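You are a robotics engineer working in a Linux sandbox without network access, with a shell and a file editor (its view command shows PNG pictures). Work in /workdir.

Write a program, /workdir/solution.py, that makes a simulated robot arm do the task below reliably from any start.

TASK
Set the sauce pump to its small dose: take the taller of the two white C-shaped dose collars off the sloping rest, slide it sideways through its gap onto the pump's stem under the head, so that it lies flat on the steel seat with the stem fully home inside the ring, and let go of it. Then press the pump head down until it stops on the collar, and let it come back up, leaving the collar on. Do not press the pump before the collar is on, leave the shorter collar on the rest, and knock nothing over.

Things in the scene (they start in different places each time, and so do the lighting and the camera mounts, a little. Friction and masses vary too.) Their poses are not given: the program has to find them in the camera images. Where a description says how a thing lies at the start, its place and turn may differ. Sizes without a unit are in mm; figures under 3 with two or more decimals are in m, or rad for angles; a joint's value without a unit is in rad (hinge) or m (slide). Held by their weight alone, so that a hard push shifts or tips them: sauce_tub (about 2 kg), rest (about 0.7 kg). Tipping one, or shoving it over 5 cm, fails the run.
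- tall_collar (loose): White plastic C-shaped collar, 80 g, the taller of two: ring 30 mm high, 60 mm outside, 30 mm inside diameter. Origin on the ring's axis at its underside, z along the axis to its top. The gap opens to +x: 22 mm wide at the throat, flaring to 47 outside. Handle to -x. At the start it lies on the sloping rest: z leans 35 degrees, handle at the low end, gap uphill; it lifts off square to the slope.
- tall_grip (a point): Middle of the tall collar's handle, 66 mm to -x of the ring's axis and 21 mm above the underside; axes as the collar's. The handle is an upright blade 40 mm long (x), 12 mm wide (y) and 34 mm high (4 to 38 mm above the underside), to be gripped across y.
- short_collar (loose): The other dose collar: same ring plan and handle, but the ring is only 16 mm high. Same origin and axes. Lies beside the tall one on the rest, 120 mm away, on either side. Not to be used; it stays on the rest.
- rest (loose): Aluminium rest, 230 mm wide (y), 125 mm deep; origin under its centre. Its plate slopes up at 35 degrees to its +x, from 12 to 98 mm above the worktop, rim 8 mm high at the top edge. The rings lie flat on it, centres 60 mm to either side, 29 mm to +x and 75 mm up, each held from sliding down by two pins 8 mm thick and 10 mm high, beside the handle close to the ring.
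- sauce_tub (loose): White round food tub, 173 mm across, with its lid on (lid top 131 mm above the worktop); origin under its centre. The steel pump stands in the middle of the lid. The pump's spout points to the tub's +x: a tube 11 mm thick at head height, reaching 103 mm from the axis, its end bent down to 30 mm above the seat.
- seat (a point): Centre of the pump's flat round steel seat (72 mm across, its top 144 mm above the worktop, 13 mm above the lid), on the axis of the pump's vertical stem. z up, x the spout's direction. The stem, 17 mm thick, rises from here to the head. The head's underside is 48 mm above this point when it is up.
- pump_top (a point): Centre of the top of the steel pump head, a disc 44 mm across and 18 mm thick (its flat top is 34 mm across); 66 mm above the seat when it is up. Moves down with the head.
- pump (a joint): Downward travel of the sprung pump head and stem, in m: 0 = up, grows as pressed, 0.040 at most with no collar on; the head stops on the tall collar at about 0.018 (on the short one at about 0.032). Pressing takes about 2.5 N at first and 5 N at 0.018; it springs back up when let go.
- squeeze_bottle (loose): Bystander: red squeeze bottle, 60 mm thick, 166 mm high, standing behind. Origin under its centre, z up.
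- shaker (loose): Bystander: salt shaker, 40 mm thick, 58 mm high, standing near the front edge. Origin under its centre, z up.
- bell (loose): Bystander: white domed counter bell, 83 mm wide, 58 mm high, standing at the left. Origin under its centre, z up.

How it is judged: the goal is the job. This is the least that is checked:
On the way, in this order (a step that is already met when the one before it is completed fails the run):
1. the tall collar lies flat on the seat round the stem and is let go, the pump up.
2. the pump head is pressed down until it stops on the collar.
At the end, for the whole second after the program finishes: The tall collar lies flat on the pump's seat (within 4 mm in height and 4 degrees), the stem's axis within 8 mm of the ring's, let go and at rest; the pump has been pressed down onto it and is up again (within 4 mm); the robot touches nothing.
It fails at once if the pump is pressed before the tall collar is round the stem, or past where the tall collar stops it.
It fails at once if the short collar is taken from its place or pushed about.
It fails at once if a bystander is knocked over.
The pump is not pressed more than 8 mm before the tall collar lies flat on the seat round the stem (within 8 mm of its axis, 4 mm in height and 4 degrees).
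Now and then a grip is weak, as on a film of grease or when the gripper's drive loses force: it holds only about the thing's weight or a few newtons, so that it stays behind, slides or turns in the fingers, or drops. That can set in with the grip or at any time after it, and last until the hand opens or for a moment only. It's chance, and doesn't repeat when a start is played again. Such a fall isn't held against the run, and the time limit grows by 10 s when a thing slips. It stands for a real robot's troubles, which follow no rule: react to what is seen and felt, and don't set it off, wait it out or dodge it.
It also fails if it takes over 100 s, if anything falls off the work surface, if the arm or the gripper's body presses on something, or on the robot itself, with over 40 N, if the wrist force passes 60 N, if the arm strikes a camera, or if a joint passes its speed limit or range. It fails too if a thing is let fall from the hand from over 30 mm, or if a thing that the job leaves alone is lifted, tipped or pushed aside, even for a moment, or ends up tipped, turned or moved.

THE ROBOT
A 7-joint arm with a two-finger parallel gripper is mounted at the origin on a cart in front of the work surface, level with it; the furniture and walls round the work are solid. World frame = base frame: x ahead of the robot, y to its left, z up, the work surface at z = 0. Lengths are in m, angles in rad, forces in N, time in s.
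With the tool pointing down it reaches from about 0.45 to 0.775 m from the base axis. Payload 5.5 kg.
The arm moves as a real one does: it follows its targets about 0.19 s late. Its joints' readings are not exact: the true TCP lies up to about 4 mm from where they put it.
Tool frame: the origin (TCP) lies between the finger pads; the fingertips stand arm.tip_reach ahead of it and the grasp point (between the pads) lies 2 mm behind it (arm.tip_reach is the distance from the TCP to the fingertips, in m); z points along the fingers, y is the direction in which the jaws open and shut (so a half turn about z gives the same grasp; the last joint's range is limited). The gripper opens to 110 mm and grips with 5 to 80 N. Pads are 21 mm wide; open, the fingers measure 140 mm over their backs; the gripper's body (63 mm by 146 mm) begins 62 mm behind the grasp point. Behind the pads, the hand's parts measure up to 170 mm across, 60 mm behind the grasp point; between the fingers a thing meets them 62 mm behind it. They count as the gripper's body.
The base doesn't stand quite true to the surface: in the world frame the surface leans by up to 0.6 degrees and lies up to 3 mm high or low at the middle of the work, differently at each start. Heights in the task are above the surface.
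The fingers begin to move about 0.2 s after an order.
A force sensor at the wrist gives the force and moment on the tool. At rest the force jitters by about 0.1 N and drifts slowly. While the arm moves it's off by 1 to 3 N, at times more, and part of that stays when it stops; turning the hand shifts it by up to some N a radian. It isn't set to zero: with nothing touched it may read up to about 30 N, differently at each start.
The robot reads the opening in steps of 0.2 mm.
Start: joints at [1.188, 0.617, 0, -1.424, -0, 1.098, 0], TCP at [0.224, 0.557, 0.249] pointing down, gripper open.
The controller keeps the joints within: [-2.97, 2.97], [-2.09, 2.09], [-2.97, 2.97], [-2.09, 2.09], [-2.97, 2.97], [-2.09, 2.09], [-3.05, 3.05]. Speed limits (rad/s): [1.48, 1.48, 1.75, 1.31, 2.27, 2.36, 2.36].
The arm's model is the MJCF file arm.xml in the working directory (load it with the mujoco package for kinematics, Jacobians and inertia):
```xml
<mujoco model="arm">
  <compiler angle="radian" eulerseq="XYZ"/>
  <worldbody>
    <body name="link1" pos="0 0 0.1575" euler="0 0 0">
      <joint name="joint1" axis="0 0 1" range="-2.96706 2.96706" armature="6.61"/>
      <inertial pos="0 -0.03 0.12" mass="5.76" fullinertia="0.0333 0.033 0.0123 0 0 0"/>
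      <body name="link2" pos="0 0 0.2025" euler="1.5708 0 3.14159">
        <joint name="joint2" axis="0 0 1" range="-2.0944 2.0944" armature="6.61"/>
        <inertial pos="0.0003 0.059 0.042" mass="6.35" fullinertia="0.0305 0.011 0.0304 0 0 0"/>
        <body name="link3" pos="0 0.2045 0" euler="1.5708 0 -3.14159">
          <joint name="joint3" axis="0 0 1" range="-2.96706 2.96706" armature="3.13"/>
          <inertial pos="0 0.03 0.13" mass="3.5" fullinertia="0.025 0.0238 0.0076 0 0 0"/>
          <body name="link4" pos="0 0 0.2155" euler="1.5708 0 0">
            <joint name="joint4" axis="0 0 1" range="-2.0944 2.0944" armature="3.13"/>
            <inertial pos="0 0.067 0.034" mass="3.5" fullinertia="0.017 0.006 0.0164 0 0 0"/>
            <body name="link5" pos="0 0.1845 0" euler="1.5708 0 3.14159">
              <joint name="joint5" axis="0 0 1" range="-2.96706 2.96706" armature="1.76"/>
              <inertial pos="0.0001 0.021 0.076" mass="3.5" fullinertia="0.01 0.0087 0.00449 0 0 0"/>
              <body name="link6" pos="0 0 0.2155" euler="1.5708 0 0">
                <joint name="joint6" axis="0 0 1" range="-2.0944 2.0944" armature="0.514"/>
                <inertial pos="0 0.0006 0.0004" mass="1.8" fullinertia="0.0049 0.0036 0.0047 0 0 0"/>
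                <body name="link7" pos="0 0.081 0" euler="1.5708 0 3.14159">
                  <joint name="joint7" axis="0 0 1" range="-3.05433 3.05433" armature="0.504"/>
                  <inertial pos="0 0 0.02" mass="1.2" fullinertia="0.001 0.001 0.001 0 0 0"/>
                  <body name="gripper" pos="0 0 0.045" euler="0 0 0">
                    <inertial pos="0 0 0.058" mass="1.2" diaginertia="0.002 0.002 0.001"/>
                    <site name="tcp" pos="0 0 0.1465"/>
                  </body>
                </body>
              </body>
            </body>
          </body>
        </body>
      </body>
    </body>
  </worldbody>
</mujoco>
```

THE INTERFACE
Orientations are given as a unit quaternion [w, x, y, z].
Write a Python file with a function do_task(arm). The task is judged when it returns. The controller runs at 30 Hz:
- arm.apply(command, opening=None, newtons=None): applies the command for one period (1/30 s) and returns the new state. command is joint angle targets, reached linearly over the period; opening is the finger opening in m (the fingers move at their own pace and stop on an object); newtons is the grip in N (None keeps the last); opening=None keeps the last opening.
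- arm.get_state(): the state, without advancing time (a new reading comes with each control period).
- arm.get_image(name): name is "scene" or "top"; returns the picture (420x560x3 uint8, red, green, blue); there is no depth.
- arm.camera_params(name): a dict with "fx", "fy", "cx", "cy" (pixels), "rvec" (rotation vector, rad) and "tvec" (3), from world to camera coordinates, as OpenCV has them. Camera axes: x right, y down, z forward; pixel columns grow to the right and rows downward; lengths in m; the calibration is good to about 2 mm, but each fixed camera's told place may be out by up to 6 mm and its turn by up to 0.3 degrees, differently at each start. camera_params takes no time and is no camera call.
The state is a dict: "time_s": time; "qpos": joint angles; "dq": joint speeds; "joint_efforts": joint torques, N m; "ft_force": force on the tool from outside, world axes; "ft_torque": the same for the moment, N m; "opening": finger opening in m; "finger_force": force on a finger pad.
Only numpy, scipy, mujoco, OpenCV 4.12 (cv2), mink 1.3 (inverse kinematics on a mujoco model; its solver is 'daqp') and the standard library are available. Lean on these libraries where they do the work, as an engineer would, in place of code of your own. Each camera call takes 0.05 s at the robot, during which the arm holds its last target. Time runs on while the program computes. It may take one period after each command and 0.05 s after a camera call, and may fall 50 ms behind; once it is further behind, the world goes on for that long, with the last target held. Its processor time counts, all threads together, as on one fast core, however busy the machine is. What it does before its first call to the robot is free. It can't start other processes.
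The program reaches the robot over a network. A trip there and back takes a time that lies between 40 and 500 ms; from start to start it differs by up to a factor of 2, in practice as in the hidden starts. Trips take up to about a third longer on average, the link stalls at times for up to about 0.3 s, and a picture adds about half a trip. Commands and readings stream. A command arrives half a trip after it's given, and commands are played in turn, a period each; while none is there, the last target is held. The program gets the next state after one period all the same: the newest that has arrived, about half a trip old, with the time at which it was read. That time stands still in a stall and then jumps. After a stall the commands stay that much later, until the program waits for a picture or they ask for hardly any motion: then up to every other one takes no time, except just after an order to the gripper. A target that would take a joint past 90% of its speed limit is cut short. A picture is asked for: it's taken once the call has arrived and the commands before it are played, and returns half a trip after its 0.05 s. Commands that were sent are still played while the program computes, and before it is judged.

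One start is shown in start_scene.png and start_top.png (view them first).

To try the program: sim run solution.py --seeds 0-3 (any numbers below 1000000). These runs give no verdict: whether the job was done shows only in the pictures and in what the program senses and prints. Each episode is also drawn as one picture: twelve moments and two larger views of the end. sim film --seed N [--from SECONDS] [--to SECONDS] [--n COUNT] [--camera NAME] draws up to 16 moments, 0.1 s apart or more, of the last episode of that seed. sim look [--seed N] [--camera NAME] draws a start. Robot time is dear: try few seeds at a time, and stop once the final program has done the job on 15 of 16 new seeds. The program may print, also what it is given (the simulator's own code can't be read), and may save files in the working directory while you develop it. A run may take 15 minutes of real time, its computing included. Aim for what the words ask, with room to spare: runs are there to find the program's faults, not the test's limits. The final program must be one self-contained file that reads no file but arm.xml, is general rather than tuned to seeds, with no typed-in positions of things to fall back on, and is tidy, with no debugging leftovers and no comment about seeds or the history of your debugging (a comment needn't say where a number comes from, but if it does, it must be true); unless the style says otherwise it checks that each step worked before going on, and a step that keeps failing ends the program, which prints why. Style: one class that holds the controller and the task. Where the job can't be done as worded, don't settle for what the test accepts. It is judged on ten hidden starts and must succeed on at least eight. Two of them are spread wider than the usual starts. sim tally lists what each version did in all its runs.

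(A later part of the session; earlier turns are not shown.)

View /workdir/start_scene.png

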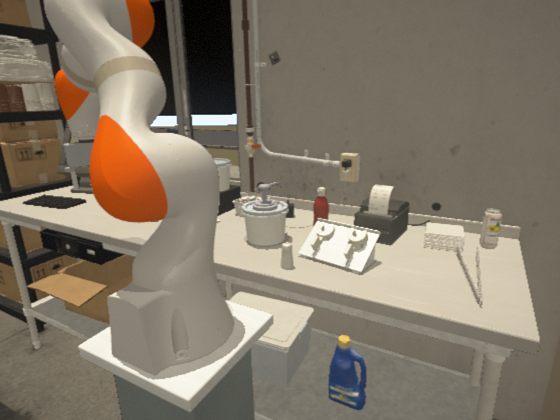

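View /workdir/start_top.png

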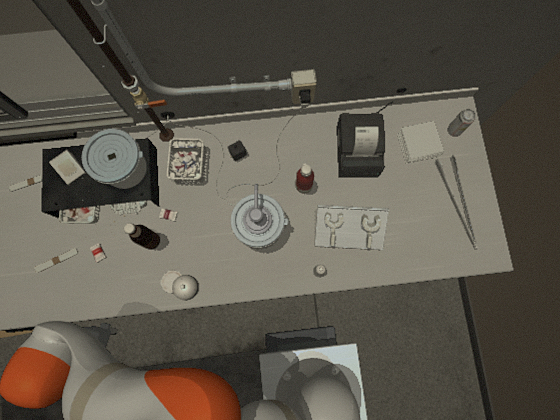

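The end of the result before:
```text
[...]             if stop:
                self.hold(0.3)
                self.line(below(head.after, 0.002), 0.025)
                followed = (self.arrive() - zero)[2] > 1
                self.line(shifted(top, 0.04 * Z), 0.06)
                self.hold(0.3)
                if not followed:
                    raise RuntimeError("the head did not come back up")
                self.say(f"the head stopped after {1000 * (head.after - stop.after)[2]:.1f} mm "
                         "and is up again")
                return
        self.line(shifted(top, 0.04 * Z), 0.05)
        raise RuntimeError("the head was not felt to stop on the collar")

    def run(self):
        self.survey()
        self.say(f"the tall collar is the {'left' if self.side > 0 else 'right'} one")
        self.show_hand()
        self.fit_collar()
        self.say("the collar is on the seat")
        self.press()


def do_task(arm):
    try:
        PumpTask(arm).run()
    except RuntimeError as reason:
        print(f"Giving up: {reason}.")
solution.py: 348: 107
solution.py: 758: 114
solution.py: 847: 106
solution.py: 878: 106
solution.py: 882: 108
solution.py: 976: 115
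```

```bash
cd /workdir; PYTHONPATH=dev python - <<'E'
from ed import Ed
with Ed() as rep:
    rep('''                self.arrive(0.05)
                stop = self.feel(below(head.after, STROKE + 0.0015), 0.0006, 8, zero, yield_=False)
''','''                spring = self.arrive(0.15)
                stop = self.feel(below(head.after, STROKE + 0.0015), 0.0006, 4, spring, yield_=False)
''')
    rep("self.line(shifted(top, 0.005 * Z), 0.08)","self.line(shifted(top, 0.007 * Z), 0.08)")
    rep('''        for least_weight in (0.35''','''        # The weight is close to the sensor's drift, so only the first try is refused on it.
        for least_weight in (0.35''')
    rep('''            return abs(self.state["opening"] - width) < 0.003 and self.state["finger_force"] > 0.7 * GRIP
''','''            return abs(self.state["opening"] - width) < 0.003 and self.firm()
''')
    rep('''seat is not None and self.state["finger_force"] > 0.7 * GRIP''','''seat is not None and self.firm()''')
    rep('''    def lost(self):''','''    def firm(self):
        return self.state["finger_force"] > 0.7 * GRIP

    def lost(self):''')
    rep('''        solved = (self.solve(shifted(T, z * Z), q) for z in np.linspace(0, rise, 1 + max(0, int(rise / 0.02)))[1:])
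''','''        levels = np.linspace(0, rise, 1 + max(0, int(rise / 0.02)))[1:]
        solved = (self.solve(shifted(T, z * Z), q) for z in levels)
''')
    rep('''        return arm @ pose(rotvec=np.pi / 2 * X) @ pose(rotvec=-np.pi / 2 * Y) @ pose(PAD_BEHIND_TCP * Z, flip * Z)
''','''        inward = pose(rotvec=np.pi / 2 * X) @ pose(rotvec=-np.pi / 2 * Y)
        return arm @ inward @ pose(PAD_BEHIND_TCP * Z, flip * Z)
''')
    rep('''        return geom.reshape(shape), np.where(geom < 0, 9, depth).reshape(shape), normal.reshape(rays.shape)
''','''        depth[geom < 0] = 10.0
        return geom.reshape(shape), depth.reshape(shape), normal.reshape(rays.shape)
''')
    rep('''        for spot, turn in itertools.product(self.free_spots()[:120:4], np.radians(np.arange(0, 360, 45))):
''','''        for spot, turn in itertools.product(self.free_spots(), np.radians(np.arange(0, 360, 45))):
''')
    rep('''            if self.workable([shifted(T, 0.05 * Z), T, T @ pose(-0.04 * Z)], 0.004) and self.has_room(flat):
''','''            frames = [shifted(T, 0.05 * Z), T, T @ pose(-0.04 * Z)]
            if self.workable(frames, 0.004) and self.has_room(flat):
''')
    rep('''        spots = self.free_spots()
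        for spot in spots[:120:4]:
''','''        for spot in self.free_spots():
''')
    rep("np.argsort(-merit[usable])]","np.argsort(-merit[usable])][:120:4]")
    rep('''        for _ in range(0 if contact else 4):
            contact = self.feel(at(-0.008, HOVER), 0.0035, 1.5, zero)
''','''        tries_at_throat = 0 if contact else 4
        for _ in range(tries_at_throat):
            contact = self.feel(at(-0.008, HOVER), 0.0035, 1.5, zero)
''')
    rep('''    def fit_collar(self):
''','''    def fit_collar(self):
        """Take the collar from wherever it is until it lies on the seat."""
''')
E
sed -n 345,680p solution.py; cat > dev/inject3.py <<'E'

_ff=PumpTask.fitting_frame;_so=PumpTask.slide_on;_is=PumpTask.is_seated
def _slide(s,way,grip):
    if MODE=='side': grip=pose((0,BIAS,0))@grip
    if MODE=='short' and not hasattr(s,'once'): s.once=1;grip=pose((-.012,0,0))@grip
    return _so(s,way,grip)
PumpTask.slide_on=_slide
E
(cat solution.py dev/wrap.py dev/inject3.py; echo "MODE,BIAS='side',.0055") > dev/try.py; sim run dev/try.py --seeds 31 | cut -c1-170
(cat solution.py dev/wrap.py dev/inject3.py; echo "MODE,BIAS='short',0") > dev/try2.py; sim run dev/try2.py --seeds 36 | cut -c1-170
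```

```text
        mujoco.mj_multiRay(self.model, self.data, self.eye(camera), rays.ravel(), mask, True, -1,
                           geom, depth, normal, count, 10.0)
        shape = rays.shape[:-1]
        depth[geom < 0] = 10.0
        return geom.reshape(shape), depth.reshape(shape), normal.reshape(rays.shape)

    def geoms(self, groups):
        return np.flatnonzero(np.isin(self.group, groups))

    def edges(self, camera, groups, step=0.5, occluded=True):
        """Points on the model's visible edges, with their doubled directions in the picture."""
        geoms = self.geoms(groups)
        signs = np.array(list(itertools.product((1, -1), repeat=3)))
        bounds = self.model.geom_aabb[geoms]
        corners = np.einsum("gij,gcj->gci", self.data.geom_xmat[geoms].reshape(-1, 3, 3),
                            bounds[:, None, :3] + signs * bounds[:, None, 3:])
        outline = self.project(camera, corners + self.data.geom_xpos[geoms, None]).reshape(-1, 2)
        axes = (np.arange(a - 2, b + 2, step) for a, b in zip(outline.min(0), outline.max(0)))
        rays = self.rays(camera, np.dstack(np.meshgrid(*axes)))
        geom, depth, normal = self.cast(camera, rays, groups)
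        hit = (geom >= 0)[..., None]
        look = np.dstack([0.7 * normal, 2 * self.model.geom_rgba[geom, 0], np.ones_like(depth)]) * hit
        direction = edge_field(look.astype(np.float32), 1.0)[1]
        points, weights = [], []
        for a, b, sign in ((np.s_[:, 1:], np.s_[:, :-1], 1), (np.s_[1:], np.s_[:-1], -1)):
            found = np.linalg.norm(look[a] - look[b], axis=2) > 0.5
            near = np.minimum(depth[a], depth[b])[found, None]
            points.append((rays[a][found] + rays[b][found]) / 2 * near)
            doubled = (direction[a][found] + direction[b][found]) / 2
            weights.append(doubled * np.sqrt(np.clip((1 + sign * doubled[:, :1]) / 2, 0, 1)))
        points, weights = np.concatenate(points), np.concatenate(weights)
        least = 0.6 * np.linalg.norm(weights, axis=1).sum()
        if occluded:
            distance = np.linalg.norm(points, axis=1)
            others = self.cast(camera, points / distance[:, None], set(GROUPS) - set(groups))[1]
            seen = others > distance - 0.006
            points, weights = points[seen], weights[seen]
        return self.weighed(points + self.eye(camera), weights, least)

    @staticmethod
    def weighed(points, weights, least=0.0):
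        """Edges whose weights add up to 1; to less if there are fewer than least, as when hidden."""
        total = max(np.linalg.norm(weights, axis=1).sum(), least, 1e-9)
        return SimpleNamespace(points=points, weights=weights / total)

    def match(self, view, edges, motion):
        """How well the edges, moved rigidly, agree with the picture's."""
        pixels = 2 * self.project(view.camera, transform(motion, edges.points)) + 0.5
        seen = cv2.remap(view.field, pixels[None].astype(np.float32), None, cv2.INTER_LINEAR)
        return float(np.sum(seen[0] * edges.weights))

    def refine(self, pairs, motion, size):
        """Climb to the best match over (view, edges) pairs; motion's unit is about a millimetre."""
        def cost(x):
            moved = motion(x)
            return -sum(share * self.match(*pair, moved) for share, pair in zip(shares, pairs))

        counts = np.array([len(edges.points) for _, edges in pairs])
        shares = counts / counts.sum()
        simplex = np.vstack([np.zeros(size), 2 * np.eye(size)])
        fit = minimize(cost, simplex[0], method="Nelder-Mead",
                       options=dict(initial_simplex=simplex, xatol=0.1, fatol=1e-3))
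        return motion(fit.x), -fit.fun

    def scan(self, view, edges, low, high, allowed=None):
        """The best whole-pixel shift of the edges between two bounds, and its match."""
        if view.coarse is None:
            small = cv2.resize(view.field, None, fx=0.5, fy=0.5, interpolation=cv2.INTER_AREA)
            view.coarse = cv2.copyMakeBorder(small, *4 * [BORDER], cv2.BORDER_CONSTANT)
        pixels = np.round(self.project(view.camera, edges.points)).astype(int) + BORDER
        first, last = pixels.min(0), pixels.max(0)
        template = np.zeros((*(last - first + 1)[::-1], 2), np.float32)
        np.add.at(template, tuple((pixels - first).T[::-1]), edges.weights)
        (u0, v0), (u1, v1) = first + low, last + high + 1
        scores = cv2.matchTemplate(view.coarse[v0:v1, u0:u1], template, cv2.TM_CCORR)
        _, score, _, where = cv2.minMaxLoc(scores, allowed)
        return np.array(where) + low, score

    def across(self, view, start):
        """Motions across the line of sight, from a starting one."""
        return lambda x: shifted(start, x / 1000 @ self.camera[view.camera][:2, :3])

    def slide(self, view, edges, reach):
        """Slide the edges, by up to reach pixels, onto the picture's."""
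        T = self.camera[view.camera]
        pixel_size = transform(T, edges.points.mean(0))[2] / self.lens[view.camera]["fx"]
        start = pose(self.scan(view, edges, -reach, reach)[0] * pixel_size @ T[:2, :3])
        return self.refine([(view, edges)], self.across(view, start), 2)

    def mask(self, view, test):
        """Mask of the pixels that pass a test, which is made on every fourth one."""
        rows, columns = view.image.shape[:2]
        passed = test(np.dstack(np.meshgrid(range(2, columns, 4), range(2, rows, 4))))
        return passed.repeat(4, 0).repeat(4, 1)

    def shows(self, view, bodies):
        """Mask of the pixels in which the model has one of the given groups in front."""
        return self.mask(view, lambda pixels: np.isin(
            self.cast(view.camera, self.rays(view.camera, pixels), GROUPS)[0], self.geoms(bodies)))

    def within_reach(self, view, z):
        """Mask of the pixels that show a place at height z which the arm can work at."""
        def test(pixels):
            x, y, _ = self.at_height(view.camera, pixels, z).transpose(2, 0, 1)
            return (np.hypot(x, y) < 0.82) & (x > 0.3)
        return self.mask(view, test)

    def search(self, view, groups, put, frames, mask, normal=Z):
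        """Slide each frame in its plane over the mask; return (match, frame) pairs, best first."""
        if not mask.any():
            return []
        u, v, width, height = cv2.boundingRect(mask.astype(np.uint8))
        allowed = mask[v:v + height, u:u + width].astype(np.uint8)
        found = []
        for T in frames:
            put(T)
            edges = self.edges(view.camera, groups, step=1.0, occluded=False)
            centre = edges.points.mean(0)
            pixel = self.project(view.camera, centre)
            low = (u, v) - np.round(pixel).astype(int)
            shift, score = self.scan(view, edges, low, low + (width - 1, height - 1), allowed)
            place = self.on_plane(view.camera, pixel + shift, centre, normal)
            found.append((score, shifted(T, place - centre)))
        return sorted(found, key=lambda pair: -pair[0])

    def settle(self, views, groups, put, T, slides=(X, Y), turns=(Z,)):
        """Refine a thing's frame by sliding along and turning about the given axes."""
        def motion(x):
            turn = turn_about(T[:3, 3], x[len(slides):] @ np.array(turns) / 60)
            return shifted(turn, x[:len(slides)] @ np.array(slides) / 1000)

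        for _ in range(2):
            put(T)
            pairs = [(view, self.edges(view.camera, groups)) for view in views]
            pairs = [pair for pair in pairs if len(pair[1].points) > 40]
            if not pairs:
                return T, 0.0
            step, score = self.refine(pairs, motion, len(slides) + len(turns))
            T = step @ T
        put(T)
        return T, score

    def changes(self, view, keep=False):
        """The view with the edges faded out that were there at the start, but for a mask."""
        difference = view.large - self.first[view.camera].large
        share = np.clip(1.6 * edge_field(difference, 1.0)[0] / (view.size + 0.7) - 0.4, 0, 1)
        kept = np.broadcast_to(keep, view.image.shape[:2]).repeat(2, 0).repeat(2, 1)
        field = view.field * np.maximum(share, kept)[..., None]
        return SimpleNamespace(**{**vars(view), "field": field, "coarse": None})

    # ---- Finding the things ----

    def survey(self):
        """Find the tub, the rest, the taller collar and the bottle."""
        top, scene = (self.look(name) for name in CAMERAS)
        self.first = dict(top=top, scene=scene)
        self.tool_at(top.q, top.opening)
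        self.find_bottle(top)
        self.find_tub(top)
        self.find_rest(top, scene)
        self.sight(top, ["tall", "short"], lambda: self.standing("rest"), 0, 0.25)
        self.sight(scene, ["rest", "tall", "short"], lambda: self.standing("rest"), 7, 0.25)
        self.sight(top, ["tub"], lambda: self.standing("tub"), 0, 0.2)
        self.calibrate()
        self.find_shaker(top, scene)
        self.sight(scene, ["tub"], lambda: self.standing("tub"), 3, 0.4)
        self.calibrate()

    def find_bottle(self, top):
        """The bottle is the largest red patch away from the arm."""
        red, green, blue = cv2.blur(top.image, (5, 5)).astype(int).transpose(2, 0, 1)
        mask = (red > 1.4 * np.maximum(green, blue) + 8) & (red - green > 3 * (green - blue))
        mask &= self.within_reach(top, 0.3)
        _, _, stats, centres = cv2.connectedComponentsWithStats(mask.astype(np.uint8))
        places = self.at_height("top", centres[1:], 0.09)
        bearing = heading(self.tool()[:3, 3])
        blobs = [(area, place) for area, place in zip(stats[1:, cv2.CC_STAT_AREA], places)
                 if abs(heading(place) - bearing) > 0.5]
        if blobs:
            self.put("bottle", self.on_table(max(blobs, key=lambda blob: blob[0])[1]))

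    def find_shaker(self, top, scene):
        """The shaker is the best match to its shape that the scene picture bears out."""
        def put(T):
            self.put("shaker", T)

        taken = self.shows(top, ["arm", "hand", "rest", "tall", "short", "tub", "bottle"])
        mask = self.within_reach(top, 0.03) & (cv2.dilate(taken.astype(np.uint8), np.ones((9, 9))) == 0)
        fits = []
        for _ in range(4):
            score, T = self.search(top, ["shaker"], put, [pose(MIDDLE)], mask)[0]
            put(T)
            edges = self.edges("scene", ["shaker"])
            if len(edges.points) > 40:
                score += self.slide(scene, edges, 2)[1]
            fits.append((score, T))
            found = self.project("top", transform(T, 0.03 * Z))
            mask &= self.mask(top, lambda pixels: np.linalg.norm(pixels - found, axis=2) > 20)
        put(max(fits, key=lambda fit: fit[0])[1])

    def find_tub(self, top):
        mask = self.within_reach(top, 0.13)
        T = self.search(top, ["tub"], self.put_tub, [pose(MIDDLE)], mask)[0][1]
        T = self.settle([top], ["tub"], self.put_tub, T)[0]
        radii = np.linspace(0.028, 0.09, 20)
        flanks = np.array([(r, y, 0.201) for r in radii for y in (-0.005, 0.005)])

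        def spout_match(yaw):
            ends = self.project("top", transform(T @ pose(rotvec=yaw * Z), flanks[[0, -2]]))
            doubled = 2 * heading(ends[1] - ends[0]) + np.pi
            weights = np.array([np.cos(doubled), np.sin(doubled)]) / len(flanks)
            edges = SimpleNamespace(points=flanks, weights=weights)
            return self.match(top, edges, T @ pose(rotvec=yaw * Z))

        T = T @ pose(rotvec=max(np.radians(np.arange(0, 360, 2)), key=spout_match) * Z)
        T, score = self.settle([top], ["tub"], self.put_tub, T)
        if score < MATCH:
            raise RuntimeError("the tub is not to be seen")
        self.xy["tub"][:], self.yaw["tub"] = T[:2, 3], heading(T[:3, 0])

    def find_rest(self, top, scene):
        """Find the rest, and tell the collars apart by where their upper edges lie."""
        groups = ["rest", "tall", "short"]
        frames = [pose(MIDDLE, yaw * Z) for yaw in np.radians(np.arange(-75, 76, 5))]
        rough = self.search(top, groups, self.put_rest, frames, self.within_reach(top, 0.07))[0][1]
        fits = []
        for self.side in (1, -1):
            self.put_rest(rough)
            shift = self.slide(top, self.edges("top", ["tall", "short"]), 2)[0][:3, 3]
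            start = shifted(rough, shift * (1, 1, 0))
            T = self.settle([top], ["tall", "short"], self.put_rest, start)[0]
            score = 0
            offset = self.slide(scene, self.edges("scene", groups), 7)[0]
            for view, motion in ((top, np.eye(4)), (scene, offset)):
                edges = self.edges(view.camera, ["tall", "short"])
                upper = transform(np.linalg.inv(self.slot(T, 0)), edges.points)[:, 2] > 0.012
                tops = self.weighed(edges.points[upper], edges.weights[upper])
                score += self.refine([(view, tops)], self.across(view, motion), 2)[1]
            fits.append((score, self.side, T))
        score, self.side, T = max(fits, key=lambda fit: fit[0])
        if score < 2 * MATCH:
            raise RuntimeError("the rest is not to be seen")
        self.put_rest(T)
        self.xy["rest"][:], self.yaw["rest"] = T[:2, 3], heading(T[:3, 0])

    def follow_tub(self, top):
        """Start the tub's sightings anew if it has been pushed."""
        before = self.standing("tub")
        T, score = self.settle([top], ["tub"], self.put_tub, before)
        if score > MATCH and np.linalg.norm((T - before)[:3, 3]) > 0.0025:
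            self.xy["tub"][:] = T[:2, 3]
            self.sightings = [s for s in self.sightings if s.groups != ["tub"]]
            self.sight(top, ["tub"], lambda: self.standing("tub"), 1, 0.2)
            self.calibrate()
        self.put_tub(self.standing("tub"))

    def find_collar(self, expected):
        """Move aside and find the loose collar: where it is expected, or else anywhere."""
        self.set_fingers(OPEN)
        bearing = max(0.9, heading(self.xy["tub"]) + 0.55)
        self.travel(pose(rotvec=bearing * Z) @ pose((0.5, 0, 0.3), np.pi * Y))
        top, scene = self.still_look("top"), self.look("scene")
        return self.locate_collar(top, scene, expected)

    def locate_collar(self, top, scene, expected):
        self.tool_at(top.q + self.joint_error, top.opening)
        home = self.slot(self.standing("rest"), self.side)
        self.put_collar(home)
        self.follow_tub(top)
        views = []
        for view in (top, scene):
            centre = self.project(view.camera, transform(home, (-0.03, 0, 0.015)))
            near_home = self.mask(view, lambda pixels: np.linalg.norm(pixels - centre, axis=2) < 20)
            views.append(self.changes(view, near_home))

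        def fit(T, normal):
            along = unit(np.cross(Y, normal))
            T, score = self.settle(views, ["tall"], self.put_collar, T,
                                   (along, np.cross(normal, along)), (normal,))
            return SimpleNamespace(frame=T, normal=normal, score=score)

        fits = [] if expected is None else [fit(expected, expected[:3, 2])]
        if not fits or fits[0].score < SURE:
            fits += [fit(T, normal) for T, normal in self.guess_collar(views[0])]
            # It may also be propped on something: free the best fits, and try each level again.
            for lying in sorted(fits, key=lambda f: -f.score)[:3]:
                T, normal = lying.frame, lying.normal
                propped, score = self.settle(views, ["tall"], self.put_collar, T, np.eye(3), np.eye(3))
                shift = (propped - T)[:3, 3]
                level = turn_about(T[:3, 3], turn_between(T, propped) @ normal * normal) @ T
                fits.append(fit(shifted(level, shift - shift @ normal * normal), normal))
                if np.linalg.norm(turn_between(level, propped)) > 0.15 or abs(shift @ normal) > 0.007:
                    fits.append(SimpleNamespace(frame=propped, score=score - 0.12))
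        best = max(fits, key=lambda f: f.score)
        if best.score < MATCH:
            raise RuntimeError("the collar is not to be seen")
        self.put_collar(best.frame)
        return best.frame

    def guess_collar(self, top):
        """Likely frames of the collar, each with the normal of what it would lie on."""
        upright = np.eye(4)
        inverted = pose(0.032 * Z, np.radians(7) * Y) @ pose(rotvec=np.pi * X)
        on_horns = pose(HORN * Z, np.pi / 2 * Y)
        on_side = [pose(0.03 * Z, -SIDE_PITCH * Y) @ pose(rotvec=roll * X)
                   for roll in (np.pi / 2, -np.pi / 2)]
        rest = self.standing("rest")
        self.put_collar(pose(-Z))
        over_rest, over_tub = self.shows(top, ["rest"]), self.shows(top, ["tub"])
        short = self.project("top", transform(self.slot(rest, -self.side), (-0.02, 0, 0.015)))
        free = self.within_reach(top, 0.02) & ~self.shows(top, ["short"])
        free &= self.mask(top, lambda pixels: np.linalg.norm(pixels - short, axis=2) > 10)
        arm_side = heading(self.tool()[:3, 3]) - 0.25
        free &= self.mask(top, lambda pixels: heading(self.at_height("top", pixels, 0).T).T < arm_side)
        surfaces = ((self.on_table(MIDDLE), free & ~over_rest & ~over_tub,
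                     [upright, inverted, on_horns, *on_side]),
                    (self.slot(rest, 0), free & over_rest, [upright, inverted]),
                    (self.seat(), over_tub, [upright]),
                    (self.seat() @ pose(-0.012 * Z), over_tub, [upright, inverted]))
        guesses = []
        for surface, mask, attitudes in surfaces:
            for attitude in attitudes:
                frames = [surface @ pose(rotvec=yaw * Z) @ attitude
                          for yaw in np.radians(np.arange(0, 360, 15))]
                found = self.search(top, ["tall"], self.put_collar, frames, mask, surface[:3, 2])
                guesses += [(score, T, surface[:3, 2]) for score, T in found[:2]]
        return [guess[1:] for guess in sorted(guesses, key=lambda guess: -guess[0])[:7]]

    def see_grip(self, view, grip):
        """The grip as the scene picture shows it: the collar can turn and slide between the pads."""
        tool = self.tool_at(view.q + self.joint_error, view.opening)
        view, jaw_axis, expected = self.changes(view), tool[:3, 1], tool @ np.linalg.inv(grip)

        def fit(T):
            return self.settle([view], ["tall"], self.put_collar, T,
                               (tool[:3, 0], tool[:3, 2]), (jaw_axis,))
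seed 31: ran (53.16 s, 1.23 s of it while the program computed)
  peaks (forces smoothed over 0.04 s; joint_speed as a share of its limit): {'wrist_N': 14.47, 'joint_speed': 0.77}
  printed:
      1.0 s  the tall collar is the left one
      5.0 s    [plan_pick] lean -0 at [ 0.591 -0.335] tub [0.603 0.138]
     12.9 s    [take_hold] True carried [-0.23  0.03  1.11]
     16.7 s    [see_grip] [ 3.1 -0.   1.9] [-0.  -0.3 -0. ] [0.82]
     22.4 s    [feel] [ 2.3 -4.3 -0. ] short by [-0.3 -9.5 -0.1]
     22.4 s  the stem is off the middle of the gap; stepping sideways
     26.6 s    [feel] [ 1.5 -0.6  0.3] short by [-0.  -2.3 -0. ]
     26.6 s  the stem is off the middle of the gap; stepping sideways
     33.4 s    [feel] [-1.2 -0.7  4.5] short by [-0.  -0.   5.1]
     33.4 s    [slide_on] True yaw 88 pitch 0
     38.8 s    [locate_collar] [599.7 136.2 144.3] [ 0.1 -0.1 89.7] rel [-0.6  1.7 -0. ] [-0.   0.   1.9] [0.59]
     38.8 s  the collar is on the seat
     43.1 s    [feel] [-0.5 -0.4  3.1] short by [0.  0.  8.9]
     48.3 s    [feel] [-1.4 -0.2  4.9] short by [0.2 0.  1.5]
     51.5 s  the head stopped after 18.0 mm and is up again
    data/run_03514.pkl [('tt', 0.1, -0.0), ('sr', -0.1, -0.0), ('tt', -0.1, 0.0), ('st', 0.3, 0.1), ('th', 0.0, 0.0), ('sh', 0.3, -0.1), ('sh', -0.3, 0.1)]
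    WEAK 11.2 11.2 1
seed 31 drawn, picture: /workdir/pics/film_70_31.png
1 run
seed 36: ran (79.83 s, 1.93 s of it while the program computed)
  peaks (forces smoothed over 0.04 s; joint_speed as a share of its limit): {'wrist_N': 17.24, 'joint_speed': 0.77}
  printed:
      1.0 s  the tall collar is the left one
      4.8 s    [plan_pick] lean 15 at [ 0.546 -0.234] tub [0.552 0.265]
     13.4 s    [take_hold] True carried [-0.33 -0.09  0.62]
     17.8 s    [see_grip] [ -8.   -0.  -19.5] [-0.  16.6  0. ] [0.24, 0.89, 0.89, 0.89, 0.19]
     17.8 s  the collar has turned 17 degrees and slid 2 mm in the fingers
     19.5 s    [see_grip] [-3.9 -0.   0.9] [ 0.  -1.1 -0. ] [0.76]
     31.6 s    [feel] [-0.4 -0.5  3.8] short by [0.  0.  3.3]
     31.6 s    [slide_on] True yaw 94 pitch 0
     36.9 s    [locate_collar] [549.4 249.1 144.4] [-0.   0.1 93.8] rel [-13.5   1.7   0. ] [0.  0.  0.1] [0.85]
     36.9 s    [plan_pick] lean -0 at [0.549 0.249] tub [0.55  0.263]
     43.9 s    [take_hold] True carried [ 0.16 -0.09  0.77]
     46.9 s    [see_grip] [ 2.3  0.  -5.6] [0.  4.6 0. ] [0.82]
     46.9 s  the collar has turned 5 degrees and slid 4 mm in the fingers
     48.5 s    [see_grip] [ 0.  0. -0.] [-0.  0. -0.] [0.81]
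     60.2 s    [feel] [-0.6 -0.8  3.8] short by [-0.  -0.   3.7]
     60.2 s    [slide_on] True yaw 94 pitch 0
     65.5 s    [locate_collar] [553.2 262.7 144.8] [-0.   0.  89.6] rel [-0.3 -3.3  0. ] [-0.  -0.  -4.2] [0.68]
     65.5 s  the collar is on the seat
     70.1 s    [feel] [-0.6 -0.4  2.8] short by [0. 0. 7.]
     74.9 s    [feel] [-1.6 -0.5  4.5] short by [-0.1 -0.   1.5]
     78.1 s  the head stopped after 18.0 mm and is up again
    data/run_99442.pkl [('tt', -0.1, 0.0), ('sr', 0.1, 0.0), ('tt', 0.0, -0.0), ('st', -0.1, 0.1), ('th', 0.0, -0.0), ('sh', 0.3, -0.1), ('sh', -0.4, 0.4), ('sh', 0.0, 0.
    WEAK 15.2 66.5 19
seed 36 drawn, picture: /workdir/pics/film_71_36.png
1 run
```

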